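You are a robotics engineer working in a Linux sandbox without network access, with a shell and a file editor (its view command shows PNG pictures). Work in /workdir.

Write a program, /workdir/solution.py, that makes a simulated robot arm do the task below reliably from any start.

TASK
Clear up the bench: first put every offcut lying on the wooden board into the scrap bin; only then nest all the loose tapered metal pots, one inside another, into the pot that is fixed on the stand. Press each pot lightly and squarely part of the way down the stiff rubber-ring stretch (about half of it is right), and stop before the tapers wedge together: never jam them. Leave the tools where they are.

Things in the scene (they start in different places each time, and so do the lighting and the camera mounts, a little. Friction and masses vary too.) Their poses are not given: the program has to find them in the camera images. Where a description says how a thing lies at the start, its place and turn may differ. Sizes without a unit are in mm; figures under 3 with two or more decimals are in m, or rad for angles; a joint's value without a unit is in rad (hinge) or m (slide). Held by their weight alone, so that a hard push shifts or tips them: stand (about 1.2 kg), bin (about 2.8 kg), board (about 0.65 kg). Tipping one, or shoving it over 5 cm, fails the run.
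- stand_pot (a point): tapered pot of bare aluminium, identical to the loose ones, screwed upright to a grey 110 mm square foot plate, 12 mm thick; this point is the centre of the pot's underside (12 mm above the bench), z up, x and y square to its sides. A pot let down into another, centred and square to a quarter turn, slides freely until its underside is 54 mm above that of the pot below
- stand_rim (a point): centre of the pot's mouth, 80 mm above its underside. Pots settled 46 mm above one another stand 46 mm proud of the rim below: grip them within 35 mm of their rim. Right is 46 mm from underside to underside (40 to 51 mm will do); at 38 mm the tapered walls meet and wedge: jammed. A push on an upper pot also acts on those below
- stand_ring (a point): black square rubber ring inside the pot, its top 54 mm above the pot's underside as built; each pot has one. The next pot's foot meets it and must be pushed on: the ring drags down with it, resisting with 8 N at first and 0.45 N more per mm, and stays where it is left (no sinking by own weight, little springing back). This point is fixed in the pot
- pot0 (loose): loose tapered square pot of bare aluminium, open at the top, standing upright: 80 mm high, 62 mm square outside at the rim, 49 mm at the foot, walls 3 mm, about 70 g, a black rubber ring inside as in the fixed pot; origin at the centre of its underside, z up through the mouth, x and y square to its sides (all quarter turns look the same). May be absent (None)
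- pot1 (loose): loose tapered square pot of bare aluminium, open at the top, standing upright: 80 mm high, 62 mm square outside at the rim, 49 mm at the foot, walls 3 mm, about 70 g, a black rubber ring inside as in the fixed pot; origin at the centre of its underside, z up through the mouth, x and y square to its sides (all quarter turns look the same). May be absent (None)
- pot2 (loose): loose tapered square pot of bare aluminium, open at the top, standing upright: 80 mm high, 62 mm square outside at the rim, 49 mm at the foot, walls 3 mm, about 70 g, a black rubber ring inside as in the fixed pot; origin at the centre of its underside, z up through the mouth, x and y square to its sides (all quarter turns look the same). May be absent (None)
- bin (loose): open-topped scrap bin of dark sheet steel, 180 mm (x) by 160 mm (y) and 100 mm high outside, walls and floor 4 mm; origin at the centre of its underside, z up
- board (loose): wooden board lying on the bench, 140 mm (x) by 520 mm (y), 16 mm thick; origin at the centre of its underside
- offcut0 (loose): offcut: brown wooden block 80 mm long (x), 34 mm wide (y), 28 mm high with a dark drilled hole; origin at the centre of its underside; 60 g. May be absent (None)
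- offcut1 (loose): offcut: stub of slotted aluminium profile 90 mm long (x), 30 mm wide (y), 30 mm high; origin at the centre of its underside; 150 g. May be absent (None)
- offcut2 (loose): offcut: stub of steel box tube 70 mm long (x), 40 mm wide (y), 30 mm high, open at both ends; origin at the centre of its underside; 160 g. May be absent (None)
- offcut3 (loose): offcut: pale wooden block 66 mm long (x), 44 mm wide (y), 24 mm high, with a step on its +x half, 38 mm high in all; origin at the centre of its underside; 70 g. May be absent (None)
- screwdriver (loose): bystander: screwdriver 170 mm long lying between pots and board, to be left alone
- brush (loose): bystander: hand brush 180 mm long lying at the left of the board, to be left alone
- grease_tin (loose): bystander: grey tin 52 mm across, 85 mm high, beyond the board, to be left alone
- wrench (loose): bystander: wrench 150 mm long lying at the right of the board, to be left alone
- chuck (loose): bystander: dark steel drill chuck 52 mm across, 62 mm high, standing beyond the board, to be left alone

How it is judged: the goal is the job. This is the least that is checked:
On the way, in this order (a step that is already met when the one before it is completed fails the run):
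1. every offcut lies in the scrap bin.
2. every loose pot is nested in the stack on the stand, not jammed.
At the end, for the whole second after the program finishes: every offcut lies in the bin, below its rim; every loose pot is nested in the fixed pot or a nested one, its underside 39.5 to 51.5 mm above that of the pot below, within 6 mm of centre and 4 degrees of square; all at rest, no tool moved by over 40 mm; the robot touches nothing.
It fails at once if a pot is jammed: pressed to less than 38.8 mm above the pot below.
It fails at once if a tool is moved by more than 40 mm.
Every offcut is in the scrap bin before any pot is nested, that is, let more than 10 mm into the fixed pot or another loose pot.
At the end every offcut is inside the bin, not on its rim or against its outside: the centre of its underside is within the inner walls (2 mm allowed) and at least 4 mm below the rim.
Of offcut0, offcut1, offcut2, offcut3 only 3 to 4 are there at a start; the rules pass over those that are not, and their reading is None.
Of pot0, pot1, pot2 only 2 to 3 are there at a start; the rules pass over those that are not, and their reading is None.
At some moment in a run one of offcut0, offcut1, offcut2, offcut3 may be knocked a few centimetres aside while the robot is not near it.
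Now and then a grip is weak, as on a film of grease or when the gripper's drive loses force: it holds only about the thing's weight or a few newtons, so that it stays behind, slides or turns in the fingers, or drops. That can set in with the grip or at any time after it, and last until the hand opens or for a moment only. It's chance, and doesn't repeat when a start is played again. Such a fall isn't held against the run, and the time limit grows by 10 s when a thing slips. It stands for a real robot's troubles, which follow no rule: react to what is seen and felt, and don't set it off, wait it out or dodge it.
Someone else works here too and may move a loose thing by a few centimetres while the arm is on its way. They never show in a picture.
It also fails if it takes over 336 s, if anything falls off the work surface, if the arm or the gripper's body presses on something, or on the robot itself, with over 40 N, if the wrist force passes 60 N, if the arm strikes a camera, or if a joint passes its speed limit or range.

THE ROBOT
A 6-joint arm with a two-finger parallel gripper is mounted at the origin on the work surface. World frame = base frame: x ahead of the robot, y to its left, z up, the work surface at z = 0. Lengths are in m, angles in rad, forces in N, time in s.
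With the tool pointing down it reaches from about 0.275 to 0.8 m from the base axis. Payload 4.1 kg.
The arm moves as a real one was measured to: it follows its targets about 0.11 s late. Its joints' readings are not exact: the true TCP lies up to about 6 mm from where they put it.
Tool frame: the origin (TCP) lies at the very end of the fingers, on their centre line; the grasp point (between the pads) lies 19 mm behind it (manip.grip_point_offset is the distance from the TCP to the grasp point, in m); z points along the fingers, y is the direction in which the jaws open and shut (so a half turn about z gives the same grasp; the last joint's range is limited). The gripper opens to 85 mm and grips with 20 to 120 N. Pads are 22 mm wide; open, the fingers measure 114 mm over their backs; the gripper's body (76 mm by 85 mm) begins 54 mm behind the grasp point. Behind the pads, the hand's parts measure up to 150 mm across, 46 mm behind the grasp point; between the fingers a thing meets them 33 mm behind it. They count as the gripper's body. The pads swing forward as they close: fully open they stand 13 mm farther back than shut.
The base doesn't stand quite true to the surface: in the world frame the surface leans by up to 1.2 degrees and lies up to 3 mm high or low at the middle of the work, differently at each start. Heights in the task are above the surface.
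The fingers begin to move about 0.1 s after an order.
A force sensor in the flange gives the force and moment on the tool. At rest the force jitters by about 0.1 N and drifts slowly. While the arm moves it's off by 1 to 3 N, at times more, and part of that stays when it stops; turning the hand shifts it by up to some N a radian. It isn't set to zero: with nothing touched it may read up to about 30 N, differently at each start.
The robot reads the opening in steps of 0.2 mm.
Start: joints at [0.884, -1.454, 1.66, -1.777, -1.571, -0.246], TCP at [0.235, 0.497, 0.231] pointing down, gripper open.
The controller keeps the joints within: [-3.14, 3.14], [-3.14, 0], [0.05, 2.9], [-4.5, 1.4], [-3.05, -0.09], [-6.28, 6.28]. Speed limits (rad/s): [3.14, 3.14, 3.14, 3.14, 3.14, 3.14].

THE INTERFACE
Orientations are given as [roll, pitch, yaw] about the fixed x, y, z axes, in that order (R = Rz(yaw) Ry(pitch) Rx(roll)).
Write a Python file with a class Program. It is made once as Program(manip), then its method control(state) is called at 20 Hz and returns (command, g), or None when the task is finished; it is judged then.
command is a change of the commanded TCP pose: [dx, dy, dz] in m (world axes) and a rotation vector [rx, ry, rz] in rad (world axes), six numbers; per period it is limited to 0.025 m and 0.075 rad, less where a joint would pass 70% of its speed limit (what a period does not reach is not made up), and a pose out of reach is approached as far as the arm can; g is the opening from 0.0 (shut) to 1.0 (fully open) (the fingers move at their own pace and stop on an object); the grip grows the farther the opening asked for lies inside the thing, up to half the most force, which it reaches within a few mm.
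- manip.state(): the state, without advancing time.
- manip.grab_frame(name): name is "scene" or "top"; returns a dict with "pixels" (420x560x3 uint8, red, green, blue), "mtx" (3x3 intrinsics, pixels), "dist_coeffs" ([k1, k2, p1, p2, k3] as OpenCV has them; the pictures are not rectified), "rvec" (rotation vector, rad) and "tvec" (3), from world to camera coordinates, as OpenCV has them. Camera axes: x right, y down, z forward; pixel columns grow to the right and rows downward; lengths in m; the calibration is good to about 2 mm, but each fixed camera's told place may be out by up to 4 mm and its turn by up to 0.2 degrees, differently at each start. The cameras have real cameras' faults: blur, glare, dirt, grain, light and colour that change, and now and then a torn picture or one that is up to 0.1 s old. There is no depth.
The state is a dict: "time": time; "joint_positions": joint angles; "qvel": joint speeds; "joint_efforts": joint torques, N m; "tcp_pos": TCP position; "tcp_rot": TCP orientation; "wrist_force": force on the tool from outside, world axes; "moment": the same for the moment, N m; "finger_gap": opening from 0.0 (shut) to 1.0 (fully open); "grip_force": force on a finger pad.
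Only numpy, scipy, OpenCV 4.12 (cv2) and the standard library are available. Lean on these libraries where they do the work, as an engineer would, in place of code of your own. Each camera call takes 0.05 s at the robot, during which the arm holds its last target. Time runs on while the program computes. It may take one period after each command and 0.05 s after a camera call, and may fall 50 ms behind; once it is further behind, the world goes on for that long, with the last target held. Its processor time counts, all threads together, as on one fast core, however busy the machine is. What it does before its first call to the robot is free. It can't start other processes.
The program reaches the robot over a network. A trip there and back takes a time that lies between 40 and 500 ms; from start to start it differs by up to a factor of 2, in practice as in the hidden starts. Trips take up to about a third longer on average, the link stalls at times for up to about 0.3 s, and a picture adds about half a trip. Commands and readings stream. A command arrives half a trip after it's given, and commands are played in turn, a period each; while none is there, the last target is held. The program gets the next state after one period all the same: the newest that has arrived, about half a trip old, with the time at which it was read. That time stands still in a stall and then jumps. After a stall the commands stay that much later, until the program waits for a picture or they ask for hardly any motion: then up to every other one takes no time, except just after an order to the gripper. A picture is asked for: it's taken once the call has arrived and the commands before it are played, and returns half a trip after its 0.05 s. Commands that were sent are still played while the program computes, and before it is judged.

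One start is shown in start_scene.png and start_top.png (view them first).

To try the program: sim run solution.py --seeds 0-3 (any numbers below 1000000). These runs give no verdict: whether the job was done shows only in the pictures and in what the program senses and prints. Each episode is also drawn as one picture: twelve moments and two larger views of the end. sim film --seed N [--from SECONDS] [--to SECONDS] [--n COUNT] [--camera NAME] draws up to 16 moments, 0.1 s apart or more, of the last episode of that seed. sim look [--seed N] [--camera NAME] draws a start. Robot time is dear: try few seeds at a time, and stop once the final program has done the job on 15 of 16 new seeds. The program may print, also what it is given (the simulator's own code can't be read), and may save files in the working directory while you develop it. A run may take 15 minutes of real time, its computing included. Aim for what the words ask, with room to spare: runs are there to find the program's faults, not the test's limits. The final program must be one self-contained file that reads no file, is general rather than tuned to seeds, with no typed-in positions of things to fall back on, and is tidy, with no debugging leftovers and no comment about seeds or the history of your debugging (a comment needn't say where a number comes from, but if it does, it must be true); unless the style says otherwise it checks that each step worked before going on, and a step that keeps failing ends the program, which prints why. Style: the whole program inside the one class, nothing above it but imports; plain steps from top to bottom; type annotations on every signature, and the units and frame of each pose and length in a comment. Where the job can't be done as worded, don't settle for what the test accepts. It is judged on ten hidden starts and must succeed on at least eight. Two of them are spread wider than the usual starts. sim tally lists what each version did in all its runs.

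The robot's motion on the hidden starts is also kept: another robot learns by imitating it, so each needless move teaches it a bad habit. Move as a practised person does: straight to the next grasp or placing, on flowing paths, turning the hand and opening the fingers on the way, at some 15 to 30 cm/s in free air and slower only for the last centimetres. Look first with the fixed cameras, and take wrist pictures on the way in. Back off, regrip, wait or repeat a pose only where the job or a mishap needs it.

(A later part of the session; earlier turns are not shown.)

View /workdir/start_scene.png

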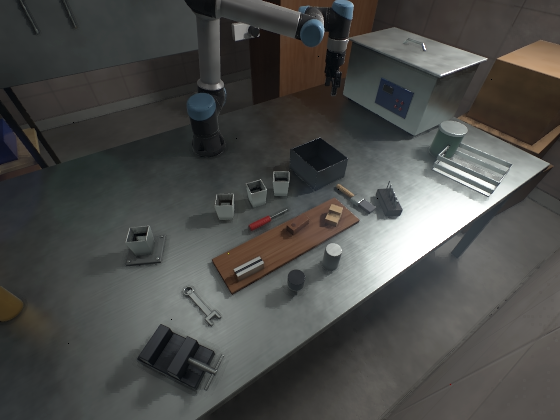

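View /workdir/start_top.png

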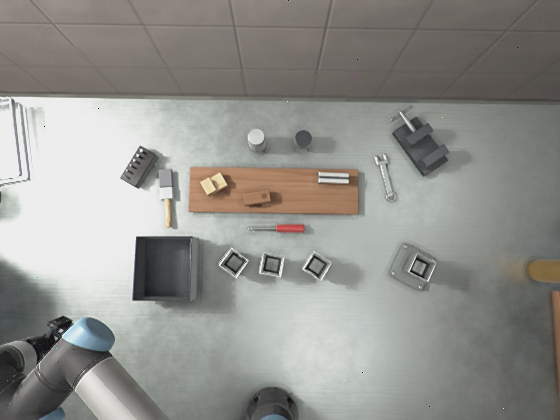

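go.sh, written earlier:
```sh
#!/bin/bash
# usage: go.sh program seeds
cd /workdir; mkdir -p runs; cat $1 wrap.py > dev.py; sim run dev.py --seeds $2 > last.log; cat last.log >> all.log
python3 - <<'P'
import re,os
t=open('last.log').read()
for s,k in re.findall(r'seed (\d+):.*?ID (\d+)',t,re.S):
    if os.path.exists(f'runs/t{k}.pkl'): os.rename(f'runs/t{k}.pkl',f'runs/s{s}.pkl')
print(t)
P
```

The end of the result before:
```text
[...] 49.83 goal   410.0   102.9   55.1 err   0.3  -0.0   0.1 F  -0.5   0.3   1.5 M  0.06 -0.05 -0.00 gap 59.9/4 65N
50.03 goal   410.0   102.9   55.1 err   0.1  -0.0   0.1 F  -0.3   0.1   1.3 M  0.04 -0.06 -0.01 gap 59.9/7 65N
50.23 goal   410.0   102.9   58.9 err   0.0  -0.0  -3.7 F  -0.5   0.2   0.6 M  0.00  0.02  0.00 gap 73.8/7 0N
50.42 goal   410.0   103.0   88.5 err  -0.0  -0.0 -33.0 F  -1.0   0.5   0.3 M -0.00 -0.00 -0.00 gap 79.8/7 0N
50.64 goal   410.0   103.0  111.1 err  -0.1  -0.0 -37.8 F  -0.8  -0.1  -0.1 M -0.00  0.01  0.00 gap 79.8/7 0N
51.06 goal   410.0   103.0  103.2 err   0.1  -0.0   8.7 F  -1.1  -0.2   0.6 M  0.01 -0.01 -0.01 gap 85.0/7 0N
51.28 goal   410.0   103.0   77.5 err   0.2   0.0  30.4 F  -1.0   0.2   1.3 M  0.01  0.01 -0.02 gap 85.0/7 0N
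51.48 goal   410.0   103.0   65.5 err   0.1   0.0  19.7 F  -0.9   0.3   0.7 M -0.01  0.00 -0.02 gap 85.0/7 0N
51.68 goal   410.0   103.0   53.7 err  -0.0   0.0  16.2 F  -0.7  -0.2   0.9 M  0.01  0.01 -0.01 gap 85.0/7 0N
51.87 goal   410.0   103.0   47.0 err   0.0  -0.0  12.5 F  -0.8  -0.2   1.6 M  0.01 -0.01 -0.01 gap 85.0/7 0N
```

```bash
cd /workdir && export OMP_NUM_THREADS=1 OPENBLAS_NUM_THREADS=1; ./go.sh solution.py 110-113 | grep -v "KF\|track"; python3 ver.py 110 111 112 113 >/dev/null; cp pics/z.png pics/v.png; python3 pl.py 110 111 112 113; sim run solution.py --seeds 114-115
```

View /workdir/pics/v.png

View /workdir/pics/z.png

```text
seed 110: ran (65.56 s, 1.62 s of it while the program computed)
  peaks (forces smoothed over 0.04 s; joint_speed as a share of its limit): {'wrist_N': 13.51, 'joint_speed': 0.49}; upsets: ['offcut2 knocked at 48.9 s']
  printed:
    ID 04552300
      0.4 s  found board, bin, stand, pot 1, pot 2, pot 3, tube, profile, stepped block
      4.2 s  the stepped block has moved 16 mm
      9.2 s  the stepped block is in the bin
     12.2 s  the profile has moved 16 mm
     17.9 s  the profile is in the bin
     27.2 s  the tube is in the bin
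          press 7.6 home by height 8.4 load [-1.98  1.68 14.16  0.23] yield [-1.1 -0.4  1. ]
     38.8 s  the pot 3 is nested, 7.6 mm down the ring
     41.1 s  the pot 1 has moved 14 mm
          press 7.6 home by height 9.4 load [ 0.53 -0.25 11.54 -0.02] yield [-2.7 -0.2 -0.8]
     50.1 s  the pot 1 is nested, 7.6 mm down the ring
     53.1 s  the pot 2 has moved 13 mm
          press 7.7 home by height 9.9 load [-1.   -0.65 12.69 -0.04] yield [-2.2 -0.  -0.2]
     63.1 s  the pot 2 is nested, 7.7 mm down the ring
     63.7 s  done: 3 offcuts in the bin, 3 pots nested
seed 111: stopped at 20.79 s: the force at the wrist passed 60 N (20.79 s, 1.02 s of it while the program computed)
  peaks (forces smoothed over 0.04 s; joint_speed as a share of its limit): {'wrist_N': 62.82, 'joint_speed': 0.48}; upsets: ['offcut0 knocked at 13.9 s']
  printed:
    ID 03768559
      0.5 s  found board, bin, stand, pot 1, pot 2, pot 3, tube, profile, stepped block, drilled block
      9.0 s  the tube is in the bin
     16.6 s  the stepped block is in the bin
     19.4 s  the drilled block has moved 46 mm
seed 112: ran (69.18 s, 1.56 s of it while the program computed)
  peaks (forces smoothed over 0.04 s; joint_speed as a share of its limit): {'wrist_N': 14.73, 'joint_speed': 0.44}; upsets: ['offcut0 knocked at 53.8 s']
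  printed:
    ID 07632566
      0.3 s  found board, bin, stand, pot 1, pot 2, tube, profile, stepped block, drilled block
      8.9 s  the drilled block is in the bin
     17.2 s  the profile is in the bin
     26.1 s  the stepped block is in the bin
     36.1 s  the tube is in the bin
          press 7.8 home by height 8.3 load [-2.53  0.5  15.36 -0.26] yield [-0.4  0.5 -0.7]
     47.6 s  the pot 2 is nested, 7.8 mm down the ring
     52.5 s  the grip was lost
     56.5 s  the grip was lost
          press 7.8 home by height 8.6 load [ 0.61  0.9  12.65 -0.06] yield [ 0.   0.  -0.3]
     66.8 s  the pot 1 is nested, 7.8 mm down the ring
     67.4 s  done: 4 offcuts in the bin, 2 pots nested
seed 113: ran (51.03 s, 1.59 s of it while the program computed)
  peaks (forces smoothed over 0.04 s; joint_speed as a share of its limit): {'wrist_N': 14.39, 'joint_speed': 0.4}
  printed:
    ID 03432757
      0.4 s  found board, bin, stand, pot 1, pot 2, drilled block, profile, tube
      8.2 s  the tube is in the bin
     15.9 s  the profile is in the bin
     24.8 s  the drilled block is in the bin
          press 7.8 home by height 7.8 load [ 0.56  3.18 14.86 -0.18] yield [ 0.4  0.8 -1.1]
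     36.3 s  the pot 1 is nested, 7.8 mm down the ring
          press 7.7 home by height 7.6 load [ 0.4   0.72 12.3  -0.05] yield [-0.5  0.1 -0. ]
     48.6 s  the pot 2 is nested, 7.7 mm down the ring
     49.2 s  done: 3 offcuts in the bin, 2 pots nested
seed 110 drawn, picture: /workdir/pics/film_68_110.png
seed 111 drawn, picture: /workdir/pics/film_68_111.png
seed 112 drawn, picture: /workdir/pics/film_68_112.png
seed 113 drawn, picture: /workdir/pics/film_68_113.png
4 run

seed 114: ran (65.17 s, 1.29 s of it while the program computed)
  peaks (forces smoothed over 0.04 s; joint_speed as a share of its limit): {'wrist_N': 12.87, 'joint_speed': 0.36}; upsets: ['offcut0 knocked at 11.2 s']
  printed:
      0.4 s  found board, bin, stand, pot 1, pot 2, pot 3, profile, stepped block, drilled block
     10.1 s  the drilled block is in the bin
     17.4 s  the profile is in the bin
     27.0 s  the stepped block is in the bin
     38.8 s  the pot 1 is nested, 7.6 mm down the ring
     50.7 s  the pot 3 is nested, 7.6 mm down the ring
     63.1 s  the pot 2 is nested, 7.6 mm down the ring
     63.7 s  done: 3 offcuts in the bin, 3 pots nested
seed 115: ran (60.38 s, 1.21 s of it while the program computed)
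  peaks (forces smoothed over 0.04 s; joint_speed as a share of its limit): {'wrist_N': 12.31, 'joint_speed': 0.39}; upsets: ['offcut0 knocked at 35.0 s']
  printed:
      0.5 s  found board, bin, stand, pot 1, pot 2, profile, tube, drilled block, stepped block
     10.5 s  the profile is in the bin
     17.4 s  the stepped block is in the bin
     25.3 s  the drilled block is in the bin
     34.1 s  the tube is in the bin
     45.7 s  the pot 2 is nested, 7.6 mm down the ring
     58.3 s  the pot 1 is nested, 7.9 mm down the ring
     58.9 s  done: 4 offcuts in the bin, 2 pots nested
seed 114 drawn, picture: /workdir/pics/film_70_114.png
seed 115 drawn, picture: /workdir/pics/film_70_115.png
2 run
Traceback (most recent call last):
  File "/workdir/ver.py", line 7, in <module>
    fr,log,bench,fix=pickle.load(open(f'runs/s{s}.pkl','rb'))
                                 ~~~~^^^^^^^^^^^^^^^^^^^^^^^
FileNotFoundError: [Errno 2] No such file or directory: 'runs/s111.pkl'
Traceback (most recent call last):
  File "/workdir/pl.py", line 9, in <module>
    fr,log,bench,fix=pickle.load(open(f'runs/s{s}.pkl','rb'))
                                 ~~~~^^^^^^^^^^^^^^^^^^^^^^^
FileNotFoundError: [Errno 2] No such file or directory: 'runs/s111.pkl'
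```

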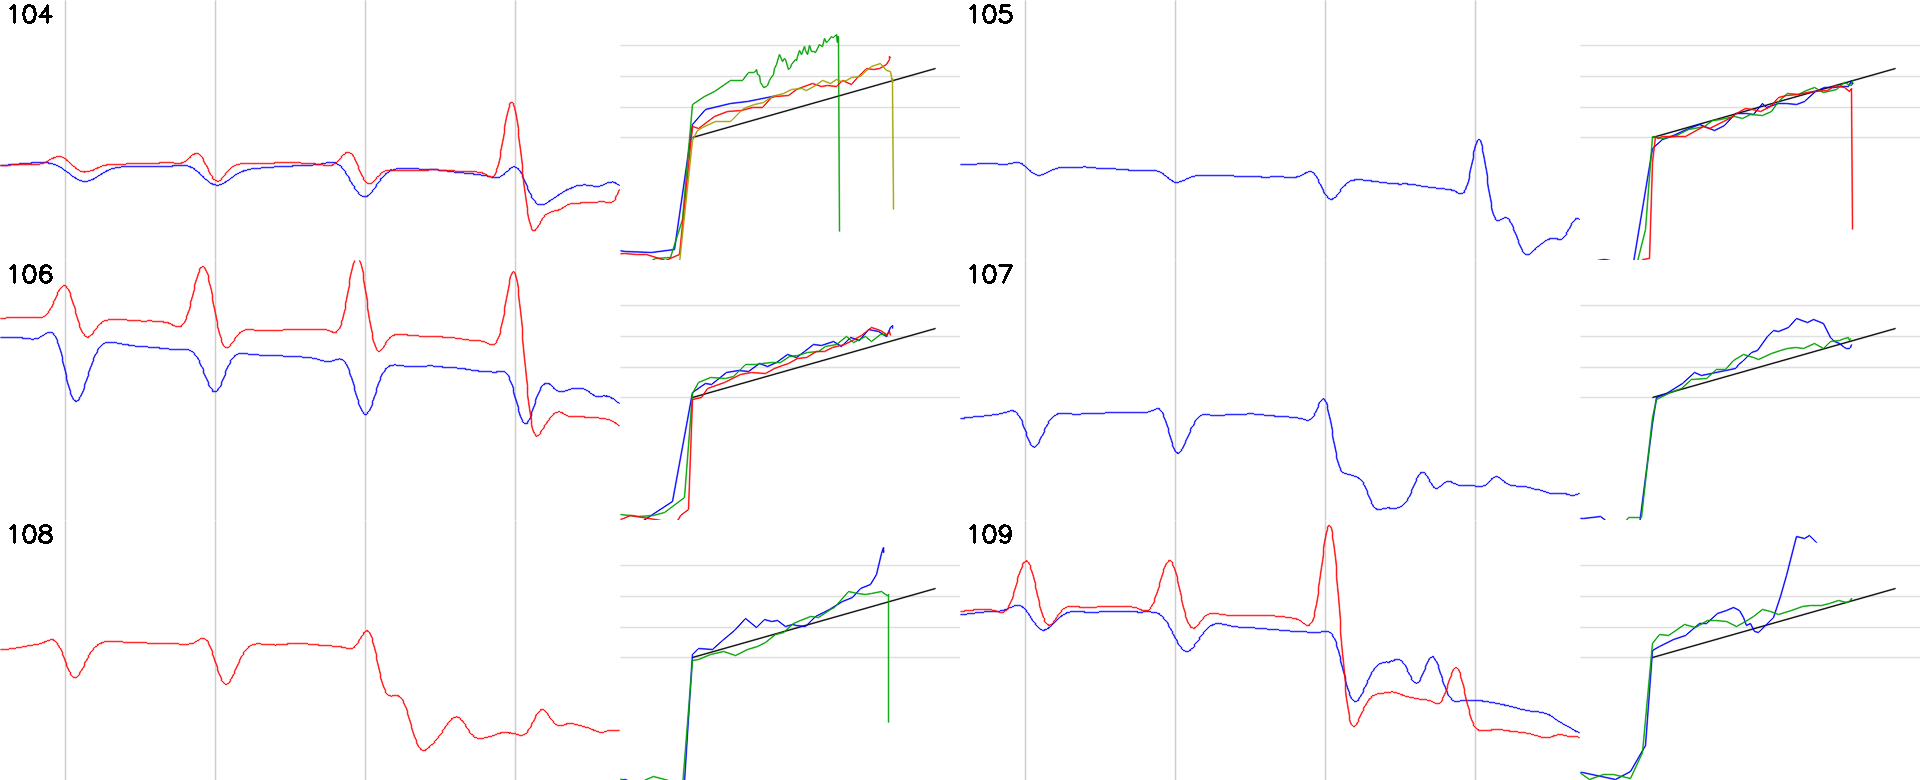

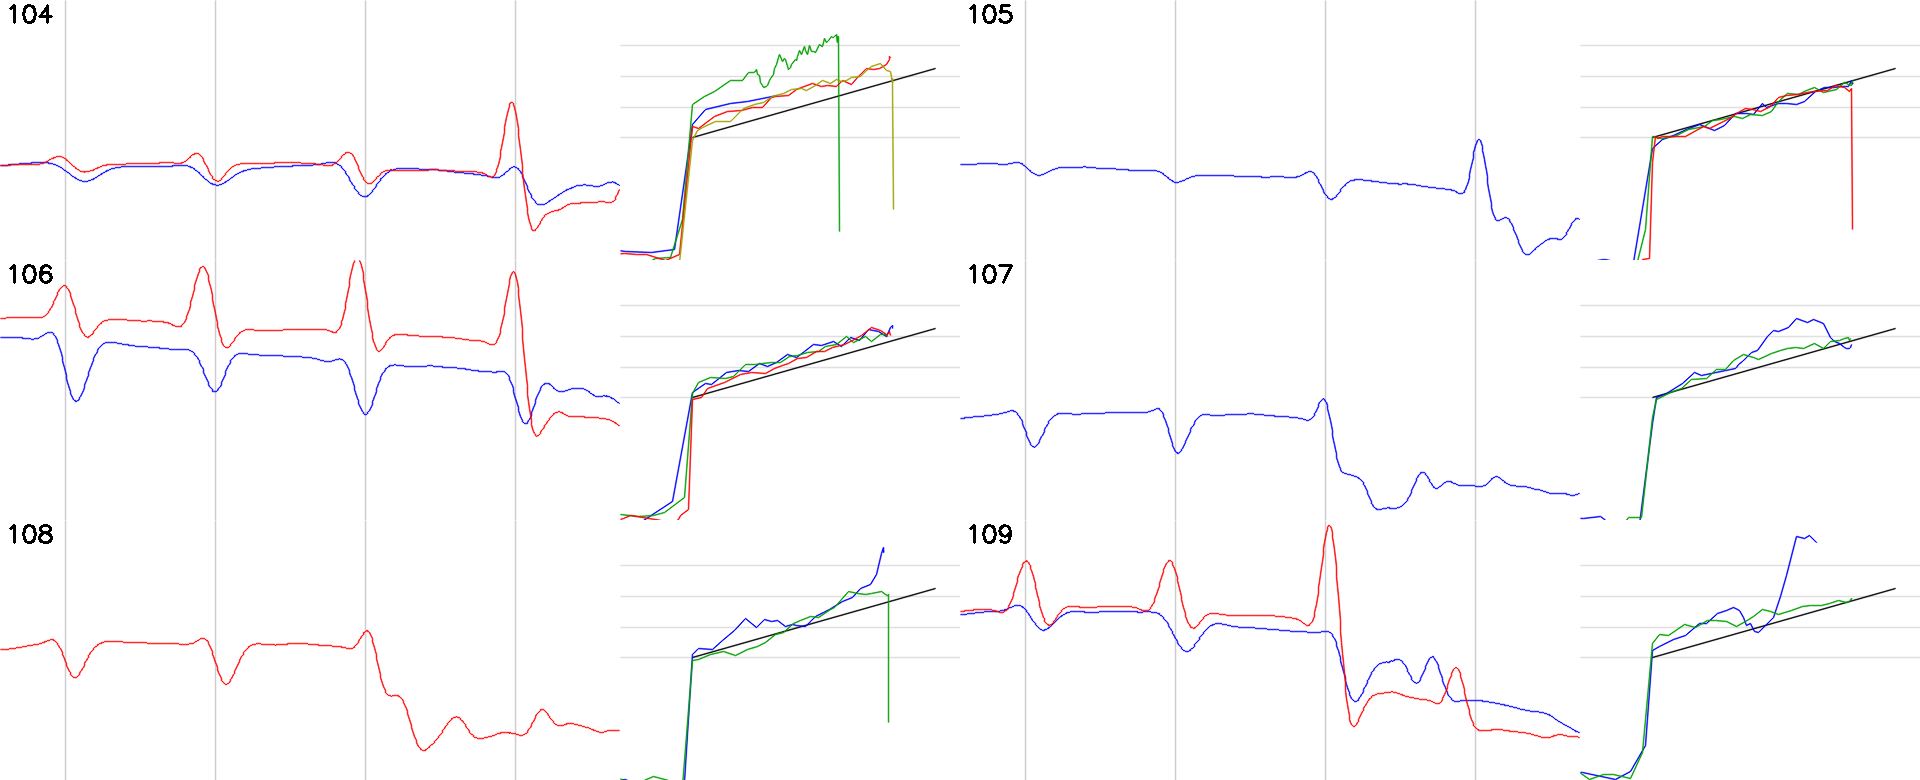

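```bash
cd /workdir && export OMP_NUM_THREADS=1 OPENBLAS_NUM_THREADS=1; sed -n '/seed 110: /,/seed 112: /p' last.log; python3 ver.py 110 112 113 >/dev/null; cp pics/z.png pics/v.png; python3 pl.py 110 112 113; sim film --seed 111 --from 13 --to 21 --n 9 --camera top; sim film --seed 111 --from 19.2 --to 20.8 --n 6 --camera scene
```

View /workdir/pics/film_68_111.png

View /workdir/pics/v.png

View /workdir/pics/z.png

```text
seed 110: ran (65.56 s, 1.62 s of it while the program computed)
  peaks (forces smoothed over 0.04 s; joint_speed as a share of its limit): {'wrist_N': 13.51, 'joint_speed': 0.49}; upsets: ['offcut2 knocked at 48.9 s']
  printed:
    ID 04552300
      0.4 s  found board, bin, stand, pot 1, pot 2, pot 3, tube, profile, stepped block
      4.2 s  the stepped block has moved 16 mm
          track stepped block 0.87 [ 2.4 15.5  0.   0. ]
      9.2 s  the stepped block is in the bin
     12.2 s  the profile has moved 16 mm
          track profile 1.07 [ 4.7 15.6  0.   0.4]
     17.9 s  the profile is in the bin
          track pot 1 0.50 [0. 0. 0. 0.]
          track pot 3 0.48 [0. 0. 0. 0.]
     27.2 s  the tube is in the bin
          KF prior [ 0.  0. -2.] seen [-1.3  1.  -2. ] sd [598.9  80.9 654.3] -> [-1.1  0.9 -1.9] sd [1.6 1.  1.4]
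          press 7.6 home by height 8.4 load [-1.98  1.68 14.16  0.23] yield [-1.1 -0.4  1. ]
          KF prior [-1.1  0.9 -1.9] seen [ 0.   1.3 -1.1] sd [1. 1. 1.] -> [-0.2  1.1 -1.3] sd [0.8 0.7 0.8]
     38.8 s  the pot 3 is nested, 7.6 mm down the ring
     41.1 s  the pot 1 has moved 14 mm
          track pot 1 0.85 [ 5.8 13.2  0.  -0.6]
          KF prior [-0.3  0.8 -1.7] seen [-0.5  2.7 -1.7] sd [597.7  80.  607.9] -> [-0.5  2.  -1.8] sd [1.3 0.9 1.2]
          press 7.6 home by height 9.4 load [ 0.53 -0.25 11.54 -0.02] yield [-2.7 -0.2 -0.8]
          KF prior [-0.5  2.  -1.8] seen [ 2.2  2.2 -0. ] sd [1. 1. 1.] -> [ 1.2  2.1 -0.4] sd [0.8 0.7 0.7]
     50.1 s  the pot 1 is nested, 7.6 mm down the ring
     53.1 s  the pot 2 has moved 13 mm
          track pot 2 0.67 [ 3.3 12.8  0.  -1.6]
          track stand 0.55 [0. 0. 0. 0.]
          KF prior [ 0.5  1.4 -1.3] seen [-0.   2.8 -1.3] sd [598.1  80.5 561.5] -> [ 0.4  2.2 -1.1] sd [1.2 0.8 1.2]
          press 7.7 home by height 9.9 load [-1.   -0.65 12.69 -0.04] yield [-2.2 -0.  -0.2]
          KF prior [ 0.4  2.2 -1.1] seen [2.5 2.2 1.1] sd [1. 1. 1.] -> [1.8 2.3 0.3] sd [0.7 0.6 0.7]
     63.1 s  the pot 2 is nested, 7.7 mm down the ring
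     63.7 s  done: 3 offcuts in the bin, 3 pots nested
seed 111: stopped at 20.79 s: the force at the wrist passed 60 N (20.79 s, 1.02 s of it while the program computed)
  peaks (forces smoothed over 0.04 s; joint_speed as a share of its limit): {'wrist_N': 62.82, 'joint_speed': 0.48}; upsets: ['offcut0 knocked at 13.9 s']
  printed:
    ID 03768559
      0.5 s  found board, bin, stand, pot 1, pot 2, pot 3, tube, profile, stepped block, drilled block
      9.0 s  the tube is in the bin
     16.6 s  the stepped block is in the bin
     19.4 s  the drilled block has moved 46 mm
          track drilled block 0.91 [-10.8 -44.8   0.   -5.5]
seed 112: ran (69.18 s, 1.56 s of it while the program computed)
picture: /workdir/pics/part_2_111.png
picture: /workdir/pics/part_3_111.png
```

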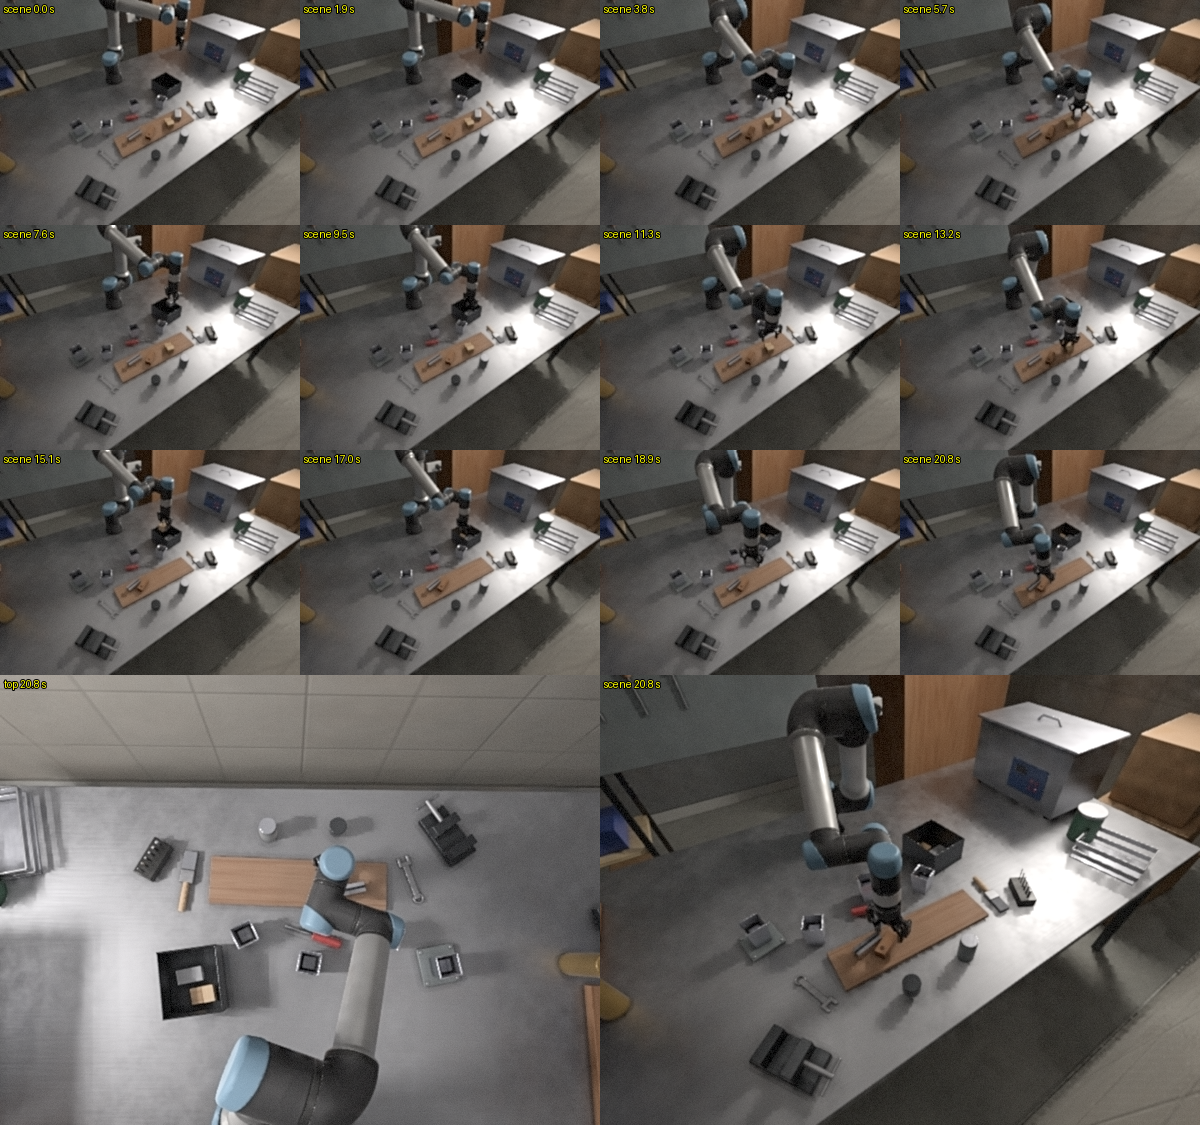

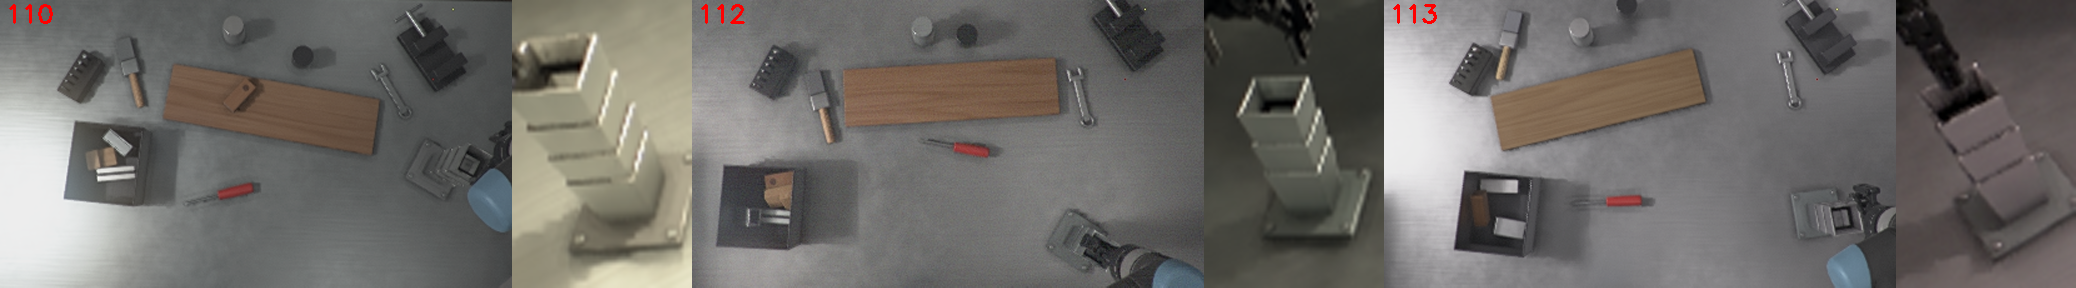

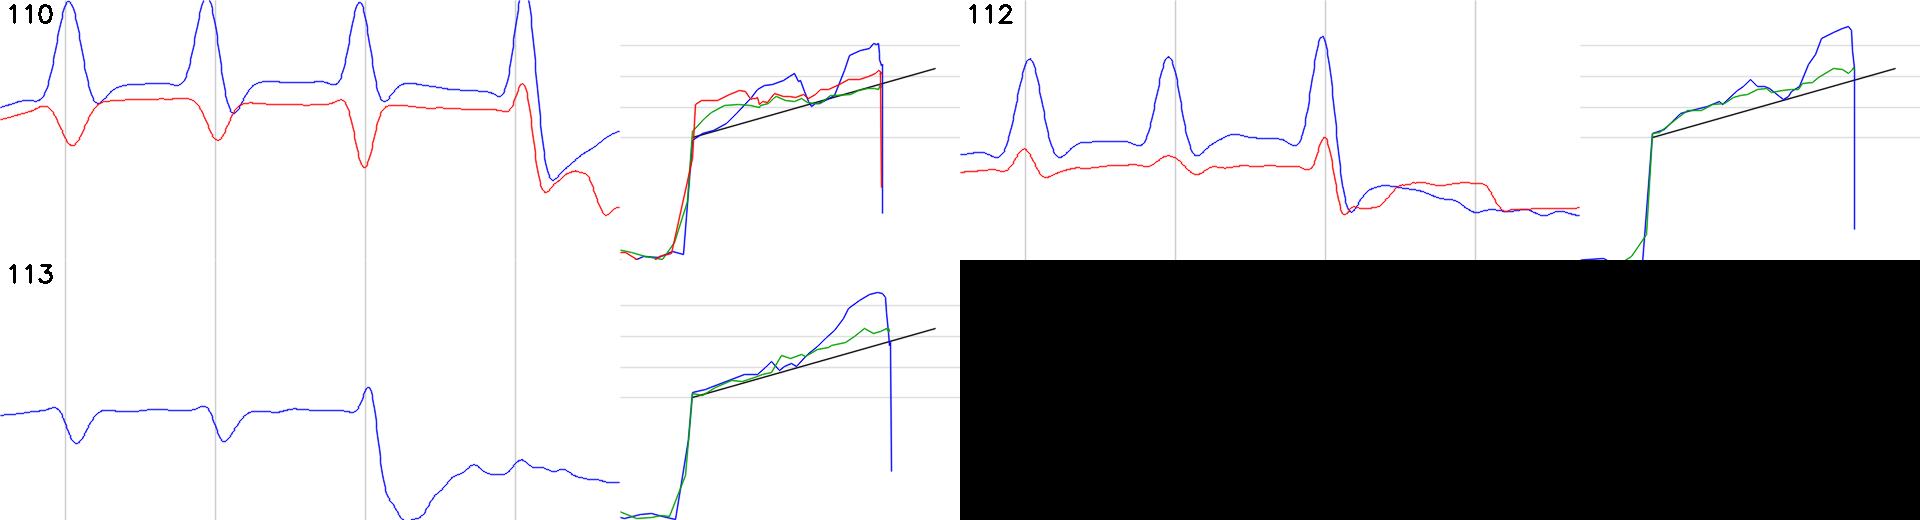

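```bash
cd /workdir && export OMP_NUM_THREADS=1 OPENBLAS_NUM_THREADS=1; cat ts.py; python3 - <<'P'
import pickle,cv2,numpy as np
fr,log,bench,fix=pickle.load(open('runs/s110.pkl','rb'))
print([(f[0],round(f[2]['time'],1)) for f in fr]); print(bench.round(4),fix)
tops=[f for f in fr if f[0]=='top']; sc=[f for f in fr if f[0]=='scene']
im=np.vstack([np.hstack([tops[0][1]['pixels'],sc[0][1]['pixels'],sc[1][1]['pixels']]),np.hstack([tops[1][1]['pixels'],sc[6][1]['pixels'],tops[-1][1]['pixels']])])
cv2.imwrite('pics/z.png',im[...,::-1])
P
```

View /workdir/pics/z.png

View /workdir/pics/part_2_111.png

```text
from util import *
import sys,time,io,contextlib,glob
from solution import Program
from multiprocessing import Pool
class M:
    def __init__(s,fr,st): s.fr,s.st,s.n=fr,st,0
    def state(s): return s.st
    def grab_frame(s,c): s.n+=1; return s.fr[c][(s.n-1)%len(s.fr[c])]
class P(Program):
    def find(s,v,k,*a,**kw):
        r=Program.find(s,v,k,*a,**kw); s.L.setdefault(k,r); return r
def one(s):
    fr,st=load(s); p=P(M(fr,st)); p.state=st; p.L={}; t=time.process_time()
    with contextlib.redirect_stdout(io.StringIO()): p.survey()
    t=time.process_time()-t
    o=[]
    for q,c in p.L['pot']:
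        if all(np.hypot(*(q-x[0])[:2])>.04 for x in o): o.append((q,c))
    from tv import draw
    im=draw(p,p.first_views[0],list(p.things.values()),(80,110,490,340),2)
    return '%d t%.2f n%d pots %d %s | '%(s,t,p.manip.n,sum(k.startswith('pot') for k in p.things),' '.join('%.2f'%c for q,c in o[:6]))+' '.join('%s %.2f'%(k[:4],p.fit(p.first_views,k,p.things[k][1],[0,0,0,0],rounds=1)[1]) for k in p.OFFCUTS if k in p.things),im
if __name__=='__main__':
    R=Pool(4).map(one,range(24))
    for l,_ in R: print(l)
    ims=[cv2.resize(r[1],None,fx=.6,fy=.6,interpolation=cv2.INTER_AREA) for r in R]
    cv2.imwrite('pics/z.png',np.vstack([np.hstack(ims[i:i+4]) for i in range(0,24,4)]))
[('top', 0.2), ('scene', 0.4), ('scene', 4.2), ('scene', 8.2), ('scene', 12.2), ('scene', 16.9), ('scene', 21.1), ('top', 25.6), ('scene', 25.9), ('scene', 29.9), ('scene', 33.7), ('scene', 41.1), ('scene', 45.5), ('scene', 53.1), ('scene', 58.1), ('top', 64.0), ('scene', 64.2)]
[[ 1.0e+00  0.0e+00  1.8e-03  0.0e+00]
 [ 0.0e+00  1.0e+00 -6.0e-04 -0.0e+00]
 [-1.8e-03  6.0e-04  1.0e+00 -6.0e-04]
 [ 0.0e+00  0.0e+00  0.0e+00  1.0e+00]] {'top': array([ 0.00086894, -0.00580613,  0.00059695,  0.0016811 ,  0.00047939,
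        0.00111783]), 'scene': array([-8.65752985e-04,  5.80035602e-03,  1.11646299e-03, -9.25926879e-04,
       -5.95918877e-04,  2.51707470e-05])}
```

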